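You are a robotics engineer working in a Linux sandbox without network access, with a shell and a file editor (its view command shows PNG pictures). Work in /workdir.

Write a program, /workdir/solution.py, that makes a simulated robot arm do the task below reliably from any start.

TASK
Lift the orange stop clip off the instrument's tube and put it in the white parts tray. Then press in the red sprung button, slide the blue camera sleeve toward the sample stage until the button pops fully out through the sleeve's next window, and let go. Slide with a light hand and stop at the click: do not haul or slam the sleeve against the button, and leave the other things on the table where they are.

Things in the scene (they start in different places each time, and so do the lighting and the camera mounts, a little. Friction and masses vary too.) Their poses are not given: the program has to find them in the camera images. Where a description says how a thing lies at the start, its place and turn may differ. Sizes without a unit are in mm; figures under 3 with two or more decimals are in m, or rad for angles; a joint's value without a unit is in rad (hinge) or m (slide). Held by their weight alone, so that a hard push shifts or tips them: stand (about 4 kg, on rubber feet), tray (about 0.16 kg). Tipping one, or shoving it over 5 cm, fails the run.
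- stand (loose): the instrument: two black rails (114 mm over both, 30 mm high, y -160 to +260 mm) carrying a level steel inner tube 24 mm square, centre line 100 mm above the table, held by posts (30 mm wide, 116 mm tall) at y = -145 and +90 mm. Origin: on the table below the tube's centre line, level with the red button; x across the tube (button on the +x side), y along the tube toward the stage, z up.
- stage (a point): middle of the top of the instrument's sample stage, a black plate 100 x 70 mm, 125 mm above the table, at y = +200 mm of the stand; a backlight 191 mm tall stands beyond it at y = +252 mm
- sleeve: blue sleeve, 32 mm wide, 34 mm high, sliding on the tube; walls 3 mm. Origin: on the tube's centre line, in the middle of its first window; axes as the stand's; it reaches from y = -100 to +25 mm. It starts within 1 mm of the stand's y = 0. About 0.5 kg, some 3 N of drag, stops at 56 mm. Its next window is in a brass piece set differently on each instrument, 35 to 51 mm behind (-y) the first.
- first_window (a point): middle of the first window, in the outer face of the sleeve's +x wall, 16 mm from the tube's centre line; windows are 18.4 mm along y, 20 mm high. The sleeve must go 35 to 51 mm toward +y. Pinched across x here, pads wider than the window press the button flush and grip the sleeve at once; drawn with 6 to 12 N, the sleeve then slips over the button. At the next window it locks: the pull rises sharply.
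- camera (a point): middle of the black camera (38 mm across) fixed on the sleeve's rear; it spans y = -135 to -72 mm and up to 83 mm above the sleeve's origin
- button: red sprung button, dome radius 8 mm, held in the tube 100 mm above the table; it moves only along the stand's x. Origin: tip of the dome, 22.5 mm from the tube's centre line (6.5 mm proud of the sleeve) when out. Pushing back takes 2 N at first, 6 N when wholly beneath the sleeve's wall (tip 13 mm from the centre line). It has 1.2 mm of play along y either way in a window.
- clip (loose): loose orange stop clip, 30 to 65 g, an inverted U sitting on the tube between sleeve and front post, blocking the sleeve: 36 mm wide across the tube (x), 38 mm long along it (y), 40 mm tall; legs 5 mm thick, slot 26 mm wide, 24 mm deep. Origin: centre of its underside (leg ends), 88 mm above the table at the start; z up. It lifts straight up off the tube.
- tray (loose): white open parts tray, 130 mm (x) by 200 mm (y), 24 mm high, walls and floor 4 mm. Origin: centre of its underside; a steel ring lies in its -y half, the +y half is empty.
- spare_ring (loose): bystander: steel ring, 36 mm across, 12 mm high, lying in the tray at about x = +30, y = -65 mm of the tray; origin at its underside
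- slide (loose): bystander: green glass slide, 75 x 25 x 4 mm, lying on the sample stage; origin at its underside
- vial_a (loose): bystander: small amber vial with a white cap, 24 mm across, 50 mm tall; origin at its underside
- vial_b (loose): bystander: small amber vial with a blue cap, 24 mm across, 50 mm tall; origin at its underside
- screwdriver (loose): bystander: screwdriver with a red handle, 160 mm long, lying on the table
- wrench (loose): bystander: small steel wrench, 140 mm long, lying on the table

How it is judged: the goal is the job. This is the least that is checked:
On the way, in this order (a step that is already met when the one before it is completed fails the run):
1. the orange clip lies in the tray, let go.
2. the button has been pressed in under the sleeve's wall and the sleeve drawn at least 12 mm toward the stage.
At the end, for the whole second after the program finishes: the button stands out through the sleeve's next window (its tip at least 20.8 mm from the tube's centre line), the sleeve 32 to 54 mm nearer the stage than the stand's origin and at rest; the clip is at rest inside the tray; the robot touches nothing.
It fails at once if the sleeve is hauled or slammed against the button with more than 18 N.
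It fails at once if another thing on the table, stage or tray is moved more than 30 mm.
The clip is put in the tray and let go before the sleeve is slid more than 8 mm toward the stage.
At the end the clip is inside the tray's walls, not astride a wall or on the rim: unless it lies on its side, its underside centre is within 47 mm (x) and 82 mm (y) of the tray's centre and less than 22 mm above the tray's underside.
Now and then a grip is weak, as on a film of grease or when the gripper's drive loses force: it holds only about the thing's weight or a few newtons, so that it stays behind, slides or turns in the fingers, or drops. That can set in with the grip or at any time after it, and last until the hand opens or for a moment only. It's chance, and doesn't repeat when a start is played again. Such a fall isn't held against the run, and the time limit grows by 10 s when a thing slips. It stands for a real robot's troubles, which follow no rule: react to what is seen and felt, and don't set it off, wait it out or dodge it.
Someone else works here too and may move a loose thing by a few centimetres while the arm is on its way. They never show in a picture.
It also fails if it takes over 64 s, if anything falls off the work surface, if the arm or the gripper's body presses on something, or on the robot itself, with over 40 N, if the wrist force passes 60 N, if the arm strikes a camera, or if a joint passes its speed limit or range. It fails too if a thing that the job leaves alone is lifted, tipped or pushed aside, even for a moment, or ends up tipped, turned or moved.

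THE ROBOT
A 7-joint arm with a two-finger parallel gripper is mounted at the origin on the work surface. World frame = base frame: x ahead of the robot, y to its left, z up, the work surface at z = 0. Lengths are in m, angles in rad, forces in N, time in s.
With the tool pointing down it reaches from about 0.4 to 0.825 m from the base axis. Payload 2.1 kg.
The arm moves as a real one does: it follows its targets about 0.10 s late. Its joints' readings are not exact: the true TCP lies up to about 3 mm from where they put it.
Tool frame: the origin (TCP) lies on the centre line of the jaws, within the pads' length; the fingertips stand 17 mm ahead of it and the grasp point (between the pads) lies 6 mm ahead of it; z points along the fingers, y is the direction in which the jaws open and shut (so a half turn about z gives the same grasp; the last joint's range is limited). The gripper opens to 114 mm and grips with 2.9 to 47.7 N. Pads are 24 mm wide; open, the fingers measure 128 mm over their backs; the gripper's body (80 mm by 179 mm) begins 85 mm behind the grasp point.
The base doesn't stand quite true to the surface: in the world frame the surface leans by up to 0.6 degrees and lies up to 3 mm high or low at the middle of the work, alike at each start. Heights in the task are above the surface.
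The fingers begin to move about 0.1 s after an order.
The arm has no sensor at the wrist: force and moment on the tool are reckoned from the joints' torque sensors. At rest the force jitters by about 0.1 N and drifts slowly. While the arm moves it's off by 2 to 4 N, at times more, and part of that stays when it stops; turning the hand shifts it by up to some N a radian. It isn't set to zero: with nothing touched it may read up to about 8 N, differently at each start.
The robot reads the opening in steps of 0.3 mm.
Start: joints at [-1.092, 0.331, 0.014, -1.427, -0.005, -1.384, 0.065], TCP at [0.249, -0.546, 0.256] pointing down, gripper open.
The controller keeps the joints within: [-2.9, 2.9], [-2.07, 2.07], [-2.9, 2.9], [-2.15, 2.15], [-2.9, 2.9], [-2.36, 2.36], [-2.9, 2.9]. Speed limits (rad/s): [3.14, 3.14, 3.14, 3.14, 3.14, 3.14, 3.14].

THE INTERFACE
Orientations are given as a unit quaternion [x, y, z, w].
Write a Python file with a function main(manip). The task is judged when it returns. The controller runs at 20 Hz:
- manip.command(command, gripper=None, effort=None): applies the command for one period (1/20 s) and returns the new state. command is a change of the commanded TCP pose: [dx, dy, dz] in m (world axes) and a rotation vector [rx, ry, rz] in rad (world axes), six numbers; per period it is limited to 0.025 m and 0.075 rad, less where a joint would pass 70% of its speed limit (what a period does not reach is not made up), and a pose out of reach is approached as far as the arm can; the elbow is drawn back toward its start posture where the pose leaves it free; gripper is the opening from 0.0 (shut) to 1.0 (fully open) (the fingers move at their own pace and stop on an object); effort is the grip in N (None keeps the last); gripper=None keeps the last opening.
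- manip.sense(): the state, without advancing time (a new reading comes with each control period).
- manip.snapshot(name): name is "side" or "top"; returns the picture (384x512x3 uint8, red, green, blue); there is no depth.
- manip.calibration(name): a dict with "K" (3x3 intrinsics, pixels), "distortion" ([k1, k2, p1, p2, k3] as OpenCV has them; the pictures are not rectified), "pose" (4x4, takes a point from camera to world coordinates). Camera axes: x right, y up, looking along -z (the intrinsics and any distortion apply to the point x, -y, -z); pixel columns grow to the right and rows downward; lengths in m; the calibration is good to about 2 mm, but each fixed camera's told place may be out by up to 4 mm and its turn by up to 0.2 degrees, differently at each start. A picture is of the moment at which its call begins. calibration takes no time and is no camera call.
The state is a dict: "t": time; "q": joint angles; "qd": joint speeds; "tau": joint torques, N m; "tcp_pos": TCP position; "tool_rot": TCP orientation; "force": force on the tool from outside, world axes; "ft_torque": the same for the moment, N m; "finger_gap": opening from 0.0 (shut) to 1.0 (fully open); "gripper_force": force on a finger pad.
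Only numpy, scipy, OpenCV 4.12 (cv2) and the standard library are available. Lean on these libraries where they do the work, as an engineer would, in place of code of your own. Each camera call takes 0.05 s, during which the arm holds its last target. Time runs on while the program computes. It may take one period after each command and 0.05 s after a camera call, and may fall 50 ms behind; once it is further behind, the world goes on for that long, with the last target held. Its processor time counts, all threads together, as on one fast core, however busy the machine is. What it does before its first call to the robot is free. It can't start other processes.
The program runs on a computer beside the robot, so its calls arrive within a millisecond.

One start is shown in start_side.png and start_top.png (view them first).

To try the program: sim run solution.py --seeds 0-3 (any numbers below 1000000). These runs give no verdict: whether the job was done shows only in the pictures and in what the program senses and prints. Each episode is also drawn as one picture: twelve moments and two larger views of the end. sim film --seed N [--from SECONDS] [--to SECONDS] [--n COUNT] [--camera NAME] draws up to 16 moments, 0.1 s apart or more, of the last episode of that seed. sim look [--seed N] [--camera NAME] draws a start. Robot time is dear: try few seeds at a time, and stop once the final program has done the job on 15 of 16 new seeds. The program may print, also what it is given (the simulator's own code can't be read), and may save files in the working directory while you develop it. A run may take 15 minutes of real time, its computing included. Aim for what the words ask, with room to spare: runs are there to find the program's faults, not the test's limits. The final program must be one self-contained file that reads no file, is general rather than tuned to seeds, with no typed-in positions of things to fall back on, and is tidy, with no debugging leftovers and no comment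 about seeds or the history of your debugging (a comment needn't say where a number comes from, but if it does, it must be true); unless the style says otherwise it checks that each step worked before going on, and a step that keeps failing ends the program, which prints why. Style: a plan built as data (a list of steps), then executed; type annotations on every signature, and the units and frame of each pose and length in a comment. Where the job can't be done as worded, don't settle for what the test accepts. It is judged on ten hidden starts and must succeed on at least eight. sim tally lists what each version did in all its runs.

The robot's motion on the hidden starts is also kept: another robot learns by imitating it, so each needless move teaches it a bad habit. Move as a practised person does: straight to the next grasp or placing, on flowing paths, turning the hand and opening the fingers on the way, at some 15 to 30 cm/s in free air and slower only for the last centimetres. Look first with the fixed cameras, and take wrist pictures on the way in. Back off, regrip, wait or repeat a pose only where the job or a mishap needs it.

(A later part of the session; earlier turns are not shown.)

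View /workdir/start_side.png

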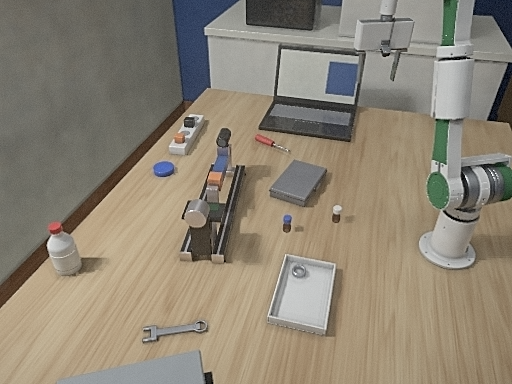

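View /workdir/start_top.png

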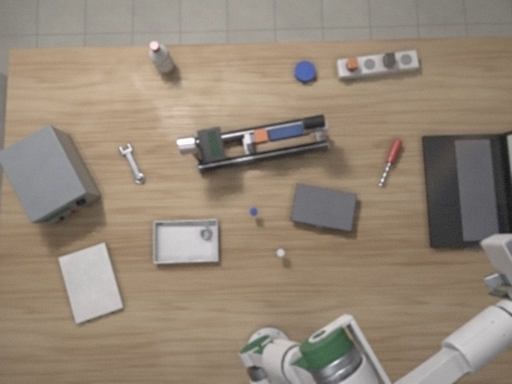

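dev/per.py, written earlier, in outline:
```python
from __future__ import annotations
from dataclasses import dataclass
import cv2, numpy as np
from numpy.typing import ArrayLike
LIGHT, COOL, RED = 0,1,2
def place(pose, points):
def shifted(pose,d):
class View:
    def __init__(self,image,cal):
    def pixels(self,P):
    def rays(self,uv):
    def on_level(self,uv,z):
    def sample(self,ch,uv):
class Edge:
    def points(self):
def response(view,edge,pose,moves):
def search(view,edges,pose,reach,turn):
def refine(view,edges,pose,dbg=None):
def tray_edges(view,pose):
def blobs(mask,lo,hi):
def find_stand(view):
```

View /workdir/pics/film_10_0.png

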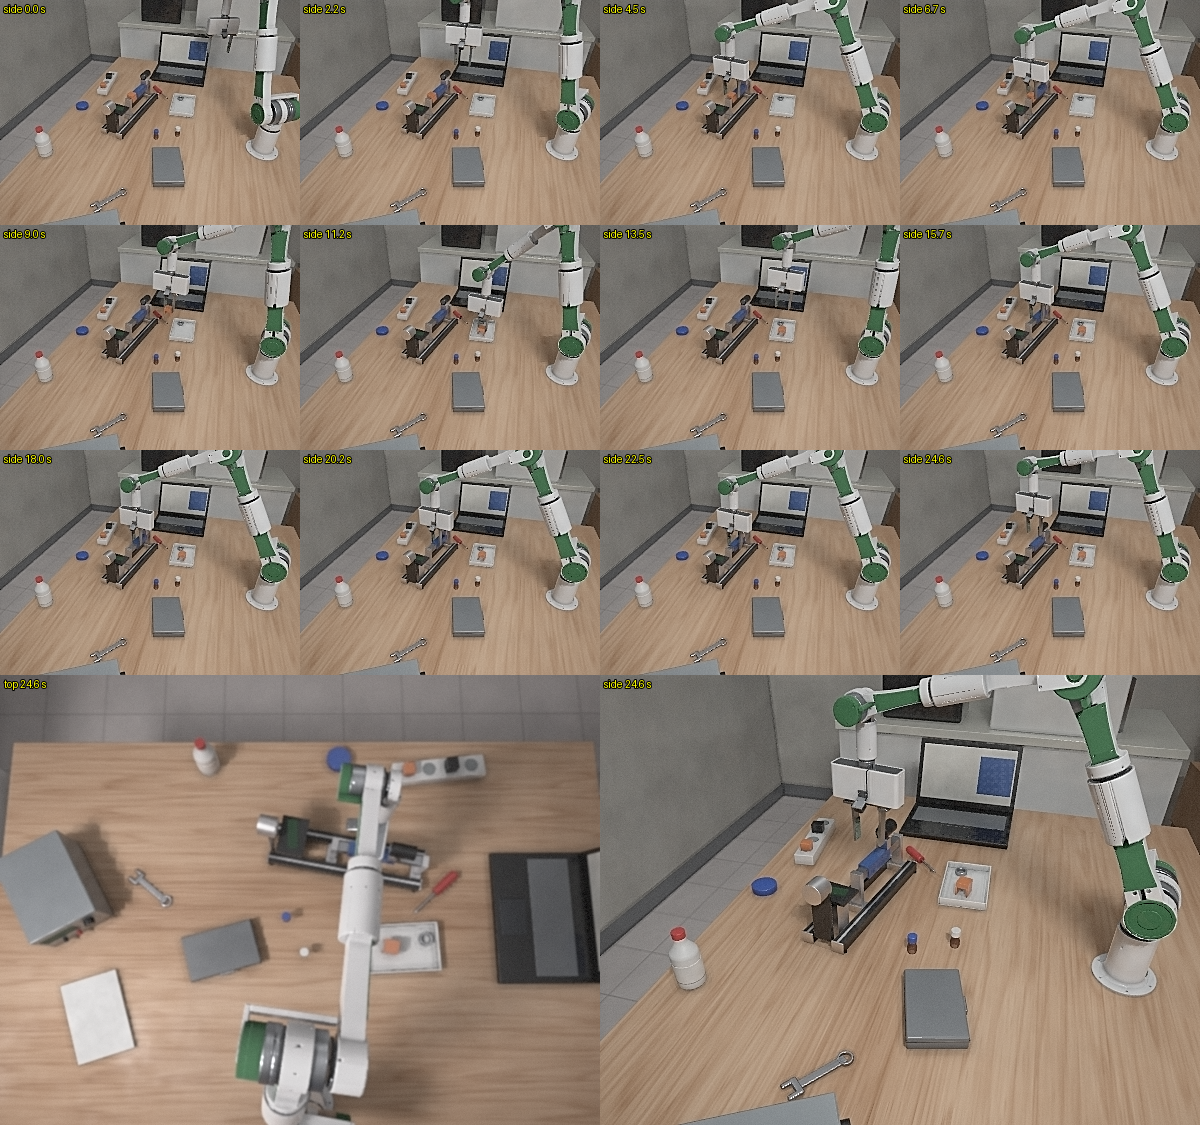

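```bash
cd /workdir; cat > dev/dump2.py <<'E'
import pickle,sys,numpy as np
from scipy.spatial.transform import Rotation as Rot
np.set_printoptions(precision=1,suppress=True,linewidth=200,floatmode='fixed')
d=pickle.load(open(sys.argv[1],'rb'));S=d['S'];c,s=np.cos(S[2]),np.sin(S[2]);M=np.array([[c,s,0],[-s,c,0],[0,0,1]]);o=np.r_[S[:2],0]
R=Rot.from_euler('z',S[2]-np.pi/2)*Rot.from_euler('x',np.pi)
L=[l for l in d['log'] if l['t']>15.9];q0=L[0]['q'];t0=L[0]['tau'];print(q0.round(2))
for i,l in enumerate(L):
    if i%int(sys.argv[2]): continue
    print(f"{l['t']:.2f}",l['tag'],M@(l['cmd']-o)*1e3,M@(l['tcp_pos']-o)*1e3,M@l['force'],'r',M@(Rot.from_quat(l['tool_rot'])*R.inv()).as_rotvec()*1e3,'q',(l['q']-q0)*1e3,'tau',(l['tau']-t0)[[0,2,4]],f"{l['finger_gap']*114:.1f} {l['gripper_force']:.1f}")
E
python3 dev/dump2.py dev/exp_-0.16.pkl 4;python3 dev/dump2.py dev/exp_0.10.pkl 2
```

```text
[-0.2  0.6  0.0 -1.4 -0.0 -1.2  1.6]
15.95 w [  0.0  -2.0 106.0] [ -0.9  -4.6 110.7] [ 5.1  2.2 -3.1] r [-8.8  4.4 -1.6] q [0.0 0.0 0.0 0.0 0.0 0.0 0.0] tau [0.0 0.0 0.0] 62.6 0.0
16.15 w [  0.0  -2.0 106.0] [ -0.9  -4.5 110.7] [ 5.0  2.0 -3.3] r [-8.8  4.4 -1.6] q [ 0.3  0.0 -0.4 -0.0  0.3  0.1 -0.1] tau [0.1 0.1 0.1] 62.6 0.0
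16.35 close2 [ -0.0  -2.0 106.0] [ -0.9  -4.6 110.7] [ 4.7  1.8 -2.9] r [-8.7  4.4 -1.6] q [ 0.5  0.0 -0.7  0.0  0.5  0.1 -0.3] tau [0.3 0.3 0.2] 59.7 0.0
16.55 close2 [ -0.1  -2.0 106.0] [ -1.2  -4.6 110.7] [ 5.6  2.2 -2.4] r [-8.9  5.0 -1.4] q [ 0.8 -0.0 -1.1 -0.1  0.6 -0.5 -0.6] tau [-0.3 -0.1  0.1] 34.7 3.0
16.75 close2 [ -0.0  -2.0 106.0] [ -2.4  -4.6 110.7] [ 5.2  1.6 -3.3] r [-8.9  8.6  0.0] q [ 1.0 -0.0 -1.4 -0.2  0.8 -4.0 -2.2] tau [0.3 0.4 0.3] 32.2 20.0
16.95 close2 [  0.0  -2.0 106.0] [ -2.4  -4.6 110.7] [ 5.3  1.3 -3.3] r [-8.8  8.6  0.0] q [ 1.1  0.0 -1.7 -0.2  1.1 -3.9 -2.4] tau [0.6 0.6 0.4] 32.2 20.0
17.15 close2 [ -0.1  -2.0 106.0] [ -2.3  -4.6 110.7] [ 3.7  1.4 -2.3] r [-8.7  8.3 -0.0] q [ 1.3 -0.0 -2.1 -0.3  1.4 -3.6 -2.6] tau [0.4 0.6 0.2] 32.2 20.0
17.35 close2 [ -0.7  -2.0 106.0] [ -2.3  -4.6 110.6] [2.9 1.5 0.2] r [-8.7  7.9 -0.0] q [ 1.7 -0.2 -2.5 -0.6  1.6 -3.0 -2.7] tau [0.6 0.9 0.3] 32.2 20.0
17.55 close2 [ -1.5  -2.0 106.0] [ -2.3  -4.6 110.6] [2.5 0.6 3.6] r [-9.4  7.3  0.1] q [ 2.6 -0.4 -3.4 -1.3  1.4 -2.0 -2.6] tau [1.3 1.6 0.7] 32.2 19.9
17.85 slide [ -2.2  -1.5 106.0] [ -2.4  -4.6 110.6] [3.1 0.9 3.1] r [-9.4  5.5  0.1] q [ 3.1 -1.5 -4.1 -3.1  1.7  0.6 -2.8] tau [1.0 1.3 0.5] 32.2 19.9
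18.05 slide [ -2.2   0.5 106.0] [ -2.4  -4.6 110.6] [ 4.1 -0.0  3.5] r [-10.5   5.3   0.2] q [ 4.1 -1.6 -4.8 -3.4  1.0  1.0 -2.2] tau [1.7 1.8 0.4] 32.2 19.9
18.25 slide [ -2.2   2.5 106.0] [ -2.4  -4.5 110.6] [ 4.0 -0.9  2.7] r [-14.0   5.3   0.5] q [ 6.3 -1.6 -5.5 -3.8 -2.5  1.3  0.6] tau [2.1 2.1 0.5] 32.2 19.9
18.45 slide [ -2.2   4.5 106.0] [ -2.4  -4.5 110.6] [ 5.1 -1.5  2.8] r [-16.2   4.9   0.5] q [ 9.0 -1.6 -7.8 -4.1 -3.6  2.0  1.7] tau [2.6 2.5 0.6] 32.2 19.9
18.65 slide [ -2.2   6.5 106.0] [ -2.4  -4.5 110.6] [ 5.4 -1.4  2.3] r [-19.6   4.7   1.4] q [11.8 -1.6 -9.6 -4.6 -6.3  2.7  3.3] tau [2.2 2.2 0.5] 32.2 19.9
18.85 slide [ -2.2   8.5 106.0] [ -2.4  -4.5 110.6] [ 5.7 -2.5  1.8] r [-21.8   4.4   1.2] q [ 14.2  -1.6 -11.4  -4.9  -7.7   3.3   4.9] tau [3.1 2.7 0.8] 32.2 19.9
19.05 slide [ -2.2  10.5 106.0] [ -2.5  -4.4 110.6] [ 6.9 -4.0  1.5] r [-24.0   4.3   0.8] q [ 16.1  -1.6 -12.5  -5.2  -9.5   3.7   7.1] tau [4.0 3.3 1.2] 32.2 20.0
19.25 slide [ -2.2  12.5 106.0] [ -2.5  -4.3 110.6] [ 6.8 -4.3  0.8] r [-26.1   4.1   0.2] q [ 18.0  -1.5 -13.6  -5.5 -11.2   4.1   9.3] tau [4.4 3.5 1.4] 32.2 20.0
19.45 slide [ -2.2  14.5 106.0] [ -2.5  -4.2 110.6] [ 6.7 -5.8  0.3] r [-28.3   3.9  -0.5] q [ 19.9  -1.5 -14.6  -5.8 -13.0   4.4  11.8] tau [5.3 4.2 1.7] 32.2 20.0
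19.65 slide [ -2.2  16.5 106.0] [ -2.5  -3.9 110.6] [ 7.6 -5.7  0.8] r [-30.2   3.8  -1.3] q [ 21.9  -1.5 -15.6  -6.0 -14.6   4.7  14.5] tau [5.2 4.0 1.8] 32.2 20.0
19.85 slide [ -2.2  18.5 106.0] [ -2.5  -3.0 110.5] [ 7.2 -6.5  0.2] r [-31.2   3.8  -1.8] q [ 24.2  -1.5 -16.1  -6.3 -15.3   4.9  17.0] tau [5.7 4.7 1.9] 32.2 20.0
20.05 slide [ -2.2  20.5 106.0] [ -2.5  -1.1 110.5] [ 6.4 -6.0  1.1] r [-31.2   3.9  -1.6] q [ 27.1  -1.6 -16.1  -6.5 -15.3   4.8  19.8] tau [5.5 4.3 1.9] 32.2 20.0
20.25 slide [ -2.2  22.5 106.0] [ -2.5  -0.0 110.5] [ 6.6 -7.1 -0.1] r [-32.5   3.9  -1.7] q [ 29.6  -1.7 -16.5  -6.7 -16.5   4.9  22.5] tau [6.2 4.9 2.1] 32.2 20.0
20.45 slide [ -2.2  24.5 106.0] [ -2.5   0.5 110.5] [ 7.6 -9.2 -0.7] r [-34.2   3.8  -2.0] q [ 31.8  -1.7 -17.4  -7.0 -17.8   5.2  24.7] tau [7.6 6.0 2.7] 32.2 20.0
20.65 slide [ -2.2  26.5 106.0] [ -2.5   0.7 110.5] [  8.7 -10.0  -1.4] r [-36.1   3.6  -2.8] q [ 33.7  -1.6 -18.5  -7.2 -19.3   5.5  27.2] tau [8.3 6.5 2.9] 32.2 20.0
20.85 hold [ -2.2  27.5 106.0] [ -2.5   2.8 110.5] [ 7.3 -8.5  0.9] r [-34.7   3.6  -3.3] q [ 36.4  -1.7 -18.6  -7.3 -17.7   5.5  29.6] tau [7.5 7.2 3.2] 32.2 20.0
21.05 hold [ -2.2  27.5 106.0] [ -2.4  11.1 110.4] [ 4.3 -5.9  0.4] r [-25.3   3.4  -3.0] q [ 41.6  -2.8 -14.4  -7.8  -9.7   5.2  34.8] tau [5.6 6.9 2.7] 32.2 20.0
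21.25 hold [ -2.2  27.5 106.0] [ -2.4  20.4 110.4] [ 5.4 -4.6  1.3] r [-15.0   3.0  -2.3] q [45.5 -4.5 -7.1 -9.0 -2.6  5.3 41.4] tau [4.6 6.3 2.6] 32.2 20.0
21.55 relax [ -2.2  26.5 106.0] [ -2.4  24.4 110.4] [ 4.8 -2.8 -0.9] r [-10.0   2.5  -1.9] q [47.0 -5.4 -4.1 -9.8  1.2  5.9 43.6] tau [2.3 5.3 2.2] 32.2 20.0
21.75 relax [ -2.2  25.5 106.0] [ -2.4  24.7 110.4] [ 5.2 -2.5 -1.8] r [-8.9  2.4 -1.0] q [47.0 -5.5 -4.0 -9.8  2.4  6.0 42.1] tau [0.3 5.2 2.0] 32.2 20.0
21.95 open [ -2.2  25.5 106.0] [ -5.3  34.6 109.1] [ 5.0  1.7 -5.2] r [ 8.6 12.2 -1.9] q [ 47.5  -5.3   4.5 -10.6  17.4  -1.9  44.8] tau [0.2 2.6 0.1] 40.5 0.0
22.15 open [ -2.2  25.5 106.0] [ -4.0  29.3 109.3] [ 6.3  1.4 -4.8] r [-0.9  7.8  2.0] q [ 45.6  -5.3   2.5 -11.0   7.8   2.4  41.2] tau [-1.7  0.9 -0.2] 61.5 0.0
22.35 open [ -2.2  25.5 106.0] [ -4.1  25.4 109.7] [ 5.9  2.8 -4.0] r [-5.3  7.4 -1.0] q [ 44.7  -5.3  -1.9 -10.8   5.4   2.4  40.5] tau [-2.6 -0.2 -0.5] 62.6 0.0
22.55 up [ -2.2  25.5 109.4] [ -3.9  23.6 109.8] [ 6.2  2.7 -4.5] r [-7.4  6.3 -1.8] q [ 44.6  -5.4  -3.9 -10.8   4.2   3.4  39.9] tau [-3.0 -0.5 -0.5] 62.6 0.0
22.75 up [ -2.2  25.5 131.3] [ -4.3  23.0 123.5] [ 6.5  2.1 -5.9] r [-8.4  7.8 -2.0] q [ 44.1 -16.7  -4.0   4.0   3.9 -24.3  39.3] tau [-2.4  0.3 -0.5] 62.6 0.0
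22.95 up [ -2.2  25.5 160.7] [ -3.2  21.7 152.6] [ 6.2  0.4 -4.4] r [-9.6  4.2 -3.5] q [ 42.9 -39.2  -4.0  37.9   3.7 -77.2  38.6] tau [-1.3  3.1  0.0] 62.6 0.0
23.15 up [ -2.2  25.5 182.6] [ -3.0  22.2 179.7] [ 6.0  1.4 -7.0] r [-9.2  3.5 -2.8] q [  41.4  -57.7   -0.7   72.7    3.4 -129.8   38.3] tau [-2.0  2.4 -0.4] 62.6 0.0
[ 0.3  0.5 -0.1 -1.6  0.0 -1.1  1.6]
15.95 w [ -0.0  -2.0 106.0] [ -1.8  -4.1 110.1] [-3.4 -1.5 -0.2] r [-8.9  5.4 -1.6] q [0.0 0.0 0.0 0.0 0.0 0.0 0.0] tau [0.0 0.0 0.0] 62.6 0.0
16.05 w [ -0.0  -2.0 106.0] [ -1.9  -4.1 109.6] [-3.9 -1.7  0.5] r [-9.0  6.3 -1.6] q [-2.7 -0.0  3.7 -0.7 -1.9 -0.0  1.5] tau [0.2 0.3 0.2] 62.6 0.0
16.15 w [ -0.0  -2.0 106.0] [ -2.1  -4.1 109.1] [-3.3 -2.9  0.2] r [-9.1  7.2 -1.6] q [-5.3 -0.0  7.3 -1.4 -3.7 -0.0  2.9] tau [0.7 0.9 0.4] 62.6 0.0
16.25 close2 [ -0.0  -2.0 106.0] [ -2.2  -4.0 109.0] [-3.7 -2.4  0.7] r [-9.0  7.5 -1.6] q [-7.8 -0.5 10.8 -2.2 -5.4 -0.0  4.2] tau [0.5 0.6 0.3] 62.6 0.0
16.35 close2 [  0.0  -2.0 106.0] [ -2.0  -4.0 109.5] [-3.9 -2.9 -0.4] r [-9.0  6.5 -1.5] q [-10.2  -2.0  14.0  -2.7  -7.1   0.2   5.5] tau [0.7 0.8 0.3] 59.7 0.9
16.45 close2 [  0.3  -2.0 106.0] [ -0.4  -3.9 109.7] [ 1.3 -2.9 -4.2] r [-8.9  1.9 -6.5] q [-12.7  -2.7  17.5  -2.8  -8.9   4.4  12.0] tau [0.7 0.3 0.3] 48.0 1.8
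16.55 close2 [  1.3  -2.0 106.0] [  3.7  -4.1 109.7] [10.5 -3.3 -9.5] r [-9.5 -9.5  0.6] q [-15.4  -2.6  21.3  -2.3 -11.7  15.5   6.9] tau [ 0.8 -0.2  0.6] 34.7 6.4
16.65 close2 [  3.3  -2.0 106.0] [  4.3  -4.1 109.7] [  8.6  -3.0 -10.5] r [-9.2 -9.8  1.9] q [-18.5  -2.4  25.1  -1.5 -13.3  15.4   6.7] tau [ 0.9 -0.5  0.4] 32.2 20.0
16.75 close2 [  5.2  -2.0 106.0] [  4.4  -4.1 109.7] [  5.9  -3.3 -11.1] r [-8.8 -7.0  1.9] q [-21.6  -1.2  28.7   0.7 -14.5  11.7   7.5] tau [ 0.9 -0.1  0.4] 31.9 19.9
16.85 close2 [  6.6  -2.0 106.0] [  4.5  -4.1 109.7] [ 3.2 -2.9 -9.9] r [-8.6 -3.3  1.8] q [-24.5   0.6  32.1   3.8 -15.6   6.8   8.4] tau [ 0.6 -0.1  0.3] 31.9 19.9
16.95 close2 [  7.6  -2.0 106.0] [  4.6  -4.1 109.7] [ 0.9 -3.0 -8.7] r [-8.4 -0.2  1.7] q [-27.0   2.0  35.2   6.3 -16.8   2.8   9.4] tau [0.6 0.1 0.3] 31.9 20.0
17.05 close2 [  8.3  -2.0 106.0] [  4.6  -4.1 109.7] [ 0.3 -3.2 -8.3] r [-8.4  2.8  1.4] q [-29.3   3.3  38.1   8.7 -18.1  -1.2  10.6] tau [0.8 0.3 0.3] 31.9 20.0
17.15 close2 [  8.9  -2.0 106.0] [  4.7  -4.1 109.8] [-1.2 -2.4 -8.6] r [-8.5  6.0  0.8] q [-31.3   4.8  40.7  11.4 -19.3  -5.5  12.1] tau [ 0.4 -0.1  0.2] 31.9 20.0
17.25 close2 [  9.2  -2.0 106.0] [  4.7  -4.1 109.8] [-2.9 -1.9 -7.6] r [-8.6  8.4  0.3] q [-33.2   5.9  43.1  13.3 -20.5  -8.8  13.5] tau [-0.0 -0.0  0.0] 31.9 20.1
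17.35 close2 [  9.3  -2.0 106.0] [  4.8  -4.1 109.8] [-4.2 -2.1 -7.6] r [-8.6  9.9  0.0] q [-34.9   6.5  45.4  14.4 -21.6 -10.6  14.7] tau [0.2 0.2 0.0] 31.9 20.1
17.45 close2 [  9.2  -2.0 106.0] [  4.8  -4.1 109.8] [-5.1 -1.9 -6.9] r [-8.7 10.6 -0.3] q [-36.5   6.5  47.6  14.7 -22.8 -11.5  15.9] tau [0.1 0.1 0.1] 31.9 20.1
17.55 close2 [  8.9  -2.0 106.0] [  4.8  -4.1 109.8] [-5.4 -2.1 -6.5] r [-8.9 11.1 -0.6] q [-38.0   6.5  49.8  14.8 -24.0 -12.2  17.2] tau [0.2 0.1 0.0] 31.9 20.1
17.65 close2 [  8.7  -2.0 106.0] [  4.8  -4.1 109.8] [-5.5 -2.1 -5.9] r [-9.0 11.7 -0.8] q [-39.5   6.4  51.8  14.9 -25.2 -12.8  18.2] tau [0.2 0.2 0.1] 31.9 20.1
17.85 slide [  8.6  -1.5 106.0] [  4.8  -4.1 109.7] [-6.1 -1.3 -3.8] r [-9.2 12.2 -1.1] q [-41.3   6.3  54.4  14.9 -26.6 -13.4  19.7] tau [-0.3 -0.1 -0.0] 31.9 20.1
17.95 slide [  8.6  -0.5 106.0] [  4.9  -4.1 109.7] [-7.9 -2.0 -3.5] r [-10.0  12.3  -1.2] q [-41.6   6.2  55.4  14.8 -28.1 -13.4  21.1] tau [0.1 0.4 0.2] 31.9 20.1
18.05 slide [  8.6   0.5 106.0] [  4.9  -4.1 109.7] [-8.9 -2.9 -5.3] r [-11.0  12.2  -1.4] q [-42.0   6.0  56.7  14.5 -29.9 -13.4  22.9] tau [0.6 1.0 0.3] 31.9 20.1
18.15 slide [  8.6   1.5 106.0] [  4.9  -4.0 109.8] [-9.0 -3.9 -5.7] r [-12.6  12.6  -1.7] q [-42.3   5.9  58.3  14.4 -32.3 -13.7  25.4] tau [1.1 1.4 0.5] 31.9 20.1
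18.25 slide [  8.6   2.5 106.0] [  4.9  -4.0 109.8] [-9.3 -4.8 -6.0] r [-14.4  12.9  -1.8] q [-42.4   5.8  59.9  14.3 -35.2 -14.1  28.1] tau [1.5 1.7 0.6] 31.9 20.1
18.35 slide [  8.6   3.5 106.0] [  4.9  -4.0 109.8] [-9.3 -4.8 -6.0] r [-15.2  12.9  -2.4] q [-42.4   5.7  60.5  14.1 -36.4 -14.1  29.8] tau [1.8 1.8 0.6] 31.9 20.1
18.45 slide [  8.6   4.5 106.0] [  4.9  -3.9 109.8] [-9.8 -4.8 -6.2] r [-16.8  13.0  -2.6] q [-42.4   5.5  61.7  13.8 -38.7 -14.1  32.1] tau [2.1 1.9 0.6] 31.9 20.1
18.55 slide [  8.6   5.5 106.0] [  4.9  -3.9 109.8] [-9.3 -4.9 -6.5] r [-18.0  12.9  -3.0] q [-42.4   5.3  62.6  13.5 -40.5 -14.0  34.1] tau [2.4 1.9 0.6] 31.9 20.1
18.65 slide [  8.6   6.5 106.0] [  4.9  -3.9 109.8] [-8.7 -5.0 -6.7] r [-19.1  12.9  -3.4] q [-42.4   5.1  63.5  13.2 -42.2 -13.9  36.1] tau [2.8 1.9 0.6] 31.9 20.1
18.75 slide [  8.6   7.5 106.0] [  4.9  -3.9 109.8] [-8.3 -5.5 -7.1] r [-19.9  12.8  -3.7] q [-42.4   4.9  64.1  12.9 -43.4 -13.7  37.6] tau [3.3 2.0 0.7] 31.9 20.1
18.85 slide [  8.6   8.5 106.0] [  4.8  -3.9 109.8] [-7.7 -5.6 -7.4] r [-20.7  12.8  -4.7] q [-42.5   4.7  64.7  12.6 -44.5 -13.6  39.6] tau [3.9 2.2 0.8] 31.9 20.1
18.95 slide [  8.6   9.5 106.0] [  4.8  -3.8 109.9] [-7.7 -7.0 -7.6] r [-21.8  12.8  -4.9] q [-42.5   4.5  65.8  12.3 -46.3 -13.6  41.5] tau [4.6 2.9 1.0] 31.9 20.1
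19.05 slide [  8.6  10.5 106.0] [  4.8  -3.7 109.9] [-7.5 -7.7 -7.9] r [-22.8  12.8  -5.5] q [-42.6   4.3  66.7  12.0 -47.8 -13.6  43.5] tau [5.3 3.2 1.2] 31.9 20.1
19.15 slide [  8.6  11.5 106.0] [  4.8  -3.7 109.9] [-7.6 -8.4 -7.8] r [-23.7  12.8  -6.2] q [-42.7   4.2  67.6  11.8 -49.3 -13.6  45.6] tau [5.8 3.5 1.3] 31.9 20.1
19.25 slide [  8.6  12.5 106.0] [  4.8  -3.6 109.9] [-7.3 -9.0 -7.5] r [-24.6  12.8  -6.6] q [-42.7   4.0  68.4  11.5 -50.7 -13.5  47.3] tau [6.3 3.8 1.5] 31.9 20.1
19.35 slide [  8.6  13.5 106.0] [  4.8  -3.6 109.9] [-6.6 -9.3 -8.2] r [-25.4  12.8  -6.9] q [-42.8   3.8  69.2  11.3 -52.0 -13.5  48.9] tau [6.9 4.0 1.7] 31.9 20.1
19.45 slide [  8.6  14.5 106.0] [  4.8  -3.5 109.9] [ -6.5 -10.4  -8.4] r [-26.3  12.8  -7.8] q [-42.8   3.7  70.0  11.1 -53.3 -13.5  51.0] tau [7.8 4.5 1.7] 31.9 20.1
19.55 slide [  8.6  15.5 106.0] [  4.8  -3.5 109.9] [ -6.3 -10.8  -8.5] r [-27.1  12.8  -8.5] q [-42.8   3.6  70.7  10.9 -54.7 -13.5  52.9] tau [8.1 4.9 1.9] 32.2 20.1
19.65 slide [  8.6  16.5 106.0] [  4.8  -3.4 109.9] [ -6.5 -11.2  -8.6] r [-28.2  12.8  -8.8] q [-42.6   3.5  71.3  10.7 -56.1 -13.4  54.7] tau [8.4 5.1 2.1] 32.2 20.1
19.75 slide [  8.6  17.5 106.0] [  4.8  -3.4 109.9] [ -6.9 -12.1  -9.0] r [-29.2  12.7  -9.8] q [-42.4   3.4  71.8  10.5 -57.5 -13.4  57.0] tau [9.0 5.7 2.1] 32.2 20.1
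19.85 slide [  8.6  18.5 106.0] [  4.8  -2.5 109.9] [ -6.3 -12.4  -9.4] r [-28.9  12.7 -10.0] q [-41.8   3.2  72.7  10.3 -57.6 -13.5  58.7] tau [9.3 5.8 2.2] 32.2 20.1
19.95 slide [  8.6  19.5 106.0] [  4.8  -1.6 109.9] [ -5.9 -12.5  -9.0] r [-29.3  12.8  -9.6] q [-40.9   3.0  73.9  10.1 -58.6 -13.5  60.6] tau [8.9 5.5 2.3] 32.2 20.1
20.05 slide [  8.6  20.5 106.0] [  4.8  -0.6 109.9] [ -6.6 -12.5  -9.8] r [-29.3  12.8  -9.9] q [-40.1   2.9  74.9  10.0 -59.1 -13.6  62.9] tau [9.0 5.7 2.2] 32.2 20.1
20.15 slide [  8.6  21.5 106.0] [  4.8   0.1 109.9] [ -6.2 -11.9  -9.8] r [-29.6  12.8 -10.0] q [-39.3   2.7  75.7   9.8 -59.7 -13.6  64.8] tau [8.7 5.4 2.1] 32.2 20.1
20.25 slide [  8.6  22.5 106.0] [  4.8   0.5 109.9] [ -6.5 -12.3 -10.1] r [-30.3  12.8 -10.0] q [-38.7   2.6  76.2   9.7 -60.8 -13.6  66.3] tau [9.1 5.7 2.2] 32.2 20.1
20.35 slide [  8.6  23.5 106.0] [  4.8   1.0 109.9] [ -6.1 -12.5 -10.8] r [-30.9  12.8  -9.8] q [-38.0   2.5  76.8   9.5 -61.8 -13.7  67.8] tau [9.1 5.6 2.1] 31.9 20.1
20.45 slide [  8.6  24.5 106.0] [  4.8   1.1 109.9] [ -5.4 -13.2 -11.2] r [-31.9  12.8 -10.4] q [-37.5   2.5  77.1   9.4 -62.9 -13.7  69.7] tau [9.6 6.0 2.3] 31.9 20.1
20.55 slide [  8.6  25.5 106.0] [  4.8   1.2 109.9] [ -5.2 -14.2 -10.8] r [-32.8  12.8 -10.6] q [-37.0   2.5  77.3   9.2 -64.1 -13.7  71.1] tau [10.1  6.5  2.6] 31.9 20.1
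20.65 slide [  8.6  26.5 106.0] [  4.8   1.5 109.9] [ -5.4 -15.6 -10.2] r [-33.5  12.8 -10.6] q [-36.4   2.4  77.7   9.1 -65.0 -13.7  72.5] tau [10.9  7.3  2.9] 31.9 20.1
20.75 hold [  8.6  26.5 106.0] [  4.8   3.8 109.9] [ -7.2 -12.3  -8.0] r [-30.8  12.9 -10.7] q [-35.3   2.2  79.3   9.2 -62.8 -13.9  74.2] tau [9.3 5.9 2.7] 31.9 20.1
20.85 hold [  8.6  26.5 106.0] [  4.8   9.2 109.8] [-6.9 -8.6 -9.0] r [-25.3  13.0  -9.4] q [-32.9   1.6  83.9   9.2 -58.8 -14.3  77.5] tau [6.2 3.1 1.7] 31.9 20.1
20.95 hold [  8.6  26.5 106.0] [  4.9  11.3 109.8] [-7.0 -7.6 -8.7] r [-23.9  13.1  -8.5] q [-31.6   1.4  86.0   9.1 -58.2 -14.5  79.5] tau [5.8 2.8 1.5] 31.9 20.0
21.05 hold [  8.6  26.5 106.0] [  4.9  11.6 109.8] [-6.7 -8.1 -8.6] r [-23.7  13.1  -8.4] q [-31.5   1.3  86.4   9.1 -58.3 -14.6  79.9] tau [6.2 3.3 1.6] 31.9 20.0
21.15 hold [  8.6  26.5 106.0] [  4.9  11.6 109.8] [-6.4 -8.7 -8.7] r [-23.9  13.0  -8.3] q [-31.5   1.2  86.6   9.0 -58.5 -14.4  80.1] tau [6.2 3.6 1.6] 31.9 20.0
21.35 relax [  8.6  26.2 106.0] [  4.9  12.0 109.8] [-6.2 -8.1 -8.4] r [-23.5  13.0  -8.2] q [-31.5   1.1  87.2   8.9 -58.4 -14.4  80.5] tau [5.3 3.3 1.4] 31.9 20.0
21.45 relax [  8.6  25.5 106.0] [  4.9  12.1 109.8] [-6.2 -8.3 -8.4] r [-23.5  13.0  -8.1] q [-31.5   1.1  87.3   8.9 -58.5 -14.4  80.5] tau [4.1 3.3 1.3] 31.9 20.0
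21.55 relax [  8.6  24.8 106.0] [  4.9  12.2 109.8] [-5.5 -7.7 -7.9] r [-23.3  13.0  -8.0] q [-31.5   1.0  87.5   8.8 -58.3 -14.3  80.6] tau [2.7 3.0 1.5] 31.9 20.0
21.65 relax [  8.6  24.5 106.0] [  4.9  12.3 109.8] [-5.6 -7.8 -7.9] r [-23.0  12.9  -7.8] q [-31.9   0.9  87.9   8.7 -58.2 -14.3  80.2] tau [3.0 3.1 1.4] 31.9 20.0
21.75 open [  8.6  24.5 106.0] [  4.9  12.3 109.8] [-5.6 -7.9 -7.8] r [-22.9  12.9  -7.7] q [-32.2   0.9  88.2   8.7 -58.2 -14.3  80.1] tau [3.1 3.1 1.4] 31.9 20.0
21.85 open [  8.6  24.5 106.0] [  8.5  16.3 111.4] [-2.7 -4.5 -0.1] r [-14.5   1.3 -11.4] q [-32.1  -1.4  91.2  10.2 -51.5  -5.8  83.6] tau [2.7 2.0 1.1] 40.5 0.0
21.95 open [  8.6  24.5 106.0] [ 10.1  26.5 111.7] [-2.7 -3.8 -2.7] r [-4.6 -3.4 -4.3] q [-27.8  -3.0 100.9  10.3 -45.7  -2.0  86.8] tau [ 1.6 -0.1  0.6] 53.4 0.0
22.05 open [  8.6  24.5 106.0] [  8.9  25.2 112.0] [-0.8 -2.8 -1.8] r [-6.0  0.2 -4.3] q [-29.8  -3.5 101.7  10.3 -47.2  -6.2  86.2] tau [ 1.2 -0.6  0.2] 61.5 0.0
22.15 open [  8.6  24.5 106.0] [  8.3  24.0 112.1] [-0.9 -2.0 -0.9] r [-6.9  2.0 -4.7] q [-31.1  -3.6 101.4  10.3 -47.9  -8.1  85.4] tau [ 1.0 -1.1  0.4] 62.6 0.0
22.25 open [  8.6  24.5 106.0] [  8.3  24.9 112.1] [-0.9 -3.2 -0.6] r [-7.0  2.1 -1.8] q [-29.6  -3.5 101.4  10.3 -47.9  -8.2  83.9] tau [ 1.4 -0.8  0.5] 62.6 0.0
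22.35 open [  8.6  24.5 106.0] [  7.9  25.0 111.8] [-0.8 -2.8 -0.2] r [-7.3  2.8 -0.2] q [-29.2  -3.5 101.4   9.5 -48.3  -8.1  83.0] tau [ 0.4 -1.4  0.5] 62.6 0.0
22.45 up [  8.6  24.5 109.4] [  7.4  24.6 111.6] [-1.2 -2.7 -0.8] r [-7.7  3.6 -0.1] q [-29.5  -3.8 101.1   8.7 -48.5  -8.4  82.4] tau [ 0.4 -1.3  0.4] 62.6 0.0
22.55 up [  8.6  24.5 118.5] [  6.8  23.7 114.2] [-0.4 -2.1 -1.8] r [-8.0  3.0 -0.7] q [-30.4  -7.7 100.9   9.0 -48.9 -12.1  82.1] tau [ 0.2 -1.6  0.2] 62.6 0.0
22.65 up [  8.6  24.5 131.3] [  3.4  22.5 123.1] [-1.5 -2.0 -1.9] r [-9.2 12.9 -1.8] q [-31.7 -16.5 100.9  17.8 -49.2 -39.7  81.9] tau [-0.2 -1.6  0.1] 62.6 0.0
22.75 up [  8.6  24.5 146.0] [  5.4  21.6 136.9] [-0.3 -2.8 -2.4] r [-9.2  7.3 -3.3] q [-33.3 -28.6 100.9  33.7 -49.7 -62.0  81.8] tau [ 0.3 -0.7  0.2] 62.6 0.0
22.85 up [  8.6  24.5 160.7] [  7.5  20.7 152.4] [-0.9 -2.0 -2.3] r [-9.3  1.2 -4.7] q [-34.7 -41.3 100.8  52.3 -50.4 -87.2  81.8] tau [0.2 0.1 0.2] 62.6 0.0
22.95 up [  8.6  24.5 173.5] [  7.1  20.6 167.1] [-0.9 -1.0 -0.6] r [-9.4  2.4 -4.7] q [ -35.2  -52.9  101.4   70.7  -50.7 -118.5   81.8] tau [-0.4  0.0  0.1] 62.6 0.0
23.05 up [  8.6  24.5 182.6] [  7.1  21.2 179.5] [-2.2 -0.5 -1.6] r [-9.1  2.6 -3.6] q [ -35.7  -62.0  103.1   87.0  -51.1 -144.1   81.8] tau [-0.8 -0.2 -0.2] 62.6 0.0
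23.15 up [  8.6  24.5 186.0] [  7.1  21.8 187.8] [-1.2 -2.6 -2.2] r [-8.9  2.8 -2.5] q [ -36.0  -67.9  104.7   98.3  -51.4 -161.4   81.8] tau [0.3 0.6 0.2] 62.6 0.0
```

```bash
cd /workdir; cat > dev/t2.py <<'E'
import sys;sys.path.insert(0,'dev')
from per import *
import pickle,glob
np.set_printoptions(precision=1,suppress=True,linewidth=200)
rows=[]
for f in sorted(glob.glob('dev/exp_*.pkl')):
    d=pickle.load(open(f,'rb'));S=d['S']
    for n in ('side','top'):
        r=[]
        for tag,m,t,im in d['pics']:
            if m!=n: continue
            V=View(im,d['cal'][n]);p,q=refine(V,STAND,search(V,STAND,S,.018,.04));print(n,tag,(p-S)*[1e3,1e3,57.3],round(q,2))
            if tag in('atclip','oversleeve','gripped','slid'):
                c=V.pixels(place(S,[0,0.02,.11])).astype(int)-50
                r.append(cv2.resize(im[c[1]:c[1]+100,c[0]:c[0]+100,::-1],None,fx=4,fy=4,interpolation=cv2.INTER_CUBIC))
        rows.append(np.hstack(r))
cv2.imwrite('dev/o.png',np.vstack(rows))
E
python3 dev/t2.py
```

View /workdir/dev/o.png

```text
side start [-6.   4.8 -0. ] 0.53
side above [-6.   4.7 -0. ] 0.52
side atclip [-5.8  4.9  0. ] 0.52
side lifted [-5.8  5.3  0. ] 0.53
side overtray [-6.   4.9 -0. ] 0.53
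side placed [-6.   4.8 -0. ] 0.52
side oversleeve [-6.   4.7 -0. ] 0.53
side gripped [-5.7  4.8  0.1] 0.5
side slid [-5.8  4.6  0.1] 0.5
side end [-5.9  5.   0. ] 0.53
top start [ 0.  -0.1  0. ] 0.72
top above [0. 0. 0.] 0.58
top atclip [-0.  -0.2 -0. ] 0.56
top lifted [ 0.1 -0.7  0. ] 0.55
top overtray [0.2 0.5 0. ] 0.79
top placed [ 0.  -0.1  0. ] 0.77
top oversleeve [-0.1  0.  -0.1] 0.59
top gripped [0.3 0.5 0. ] 0.61
top slid [0.1 0.3 0. ] 0.55
top end [ 0.1 -0.1  0. ] 0.54
side start [ 3.9 -4.6 -0.2] 0.6
side above [ 3.9 -4.3 -0.2] 0.61
side atclip [ 4.  -4.3 -0.2] 0.56
side lifted [ 3.8 -4.4 -0.3] 0.6
side overtray [ 4.1 -5.  -0.2] 0.66
side placed [ 3.9 -4.2 -0.2] 0.66
side oversleeve [ 4.1 -3.9 -0.1] 0.64
side gripped [ 3.3 -4.5 -0.2] 0.65
side slid [ 3.3 -4.4 -0.2] 0.65
side end [ 3.4 -4.9 -0.2] 0.63
top start [-0.1  0.5 -0. ] 0.72
top above [-0.1  0.6 -0.1] 0.54
top atclip [-0.1 -0.4 -0.1] 0.59
top lifted [ 0.2 -1.1 -0.1] 0.57
top overtray [ 0.  -0.4  0. ] 0.8
top placed [ 0.1 -0.8 -0. ] 0.79
top oversleeve [ 0.1 -0.5 -0.1] 0.5
top gripped [-1.   0.3 -0.2] 0.58
top slid [-1.2  1.6 -0.2] 0.54
top end [-0.7 -0.1 -0.1] 0.46
```

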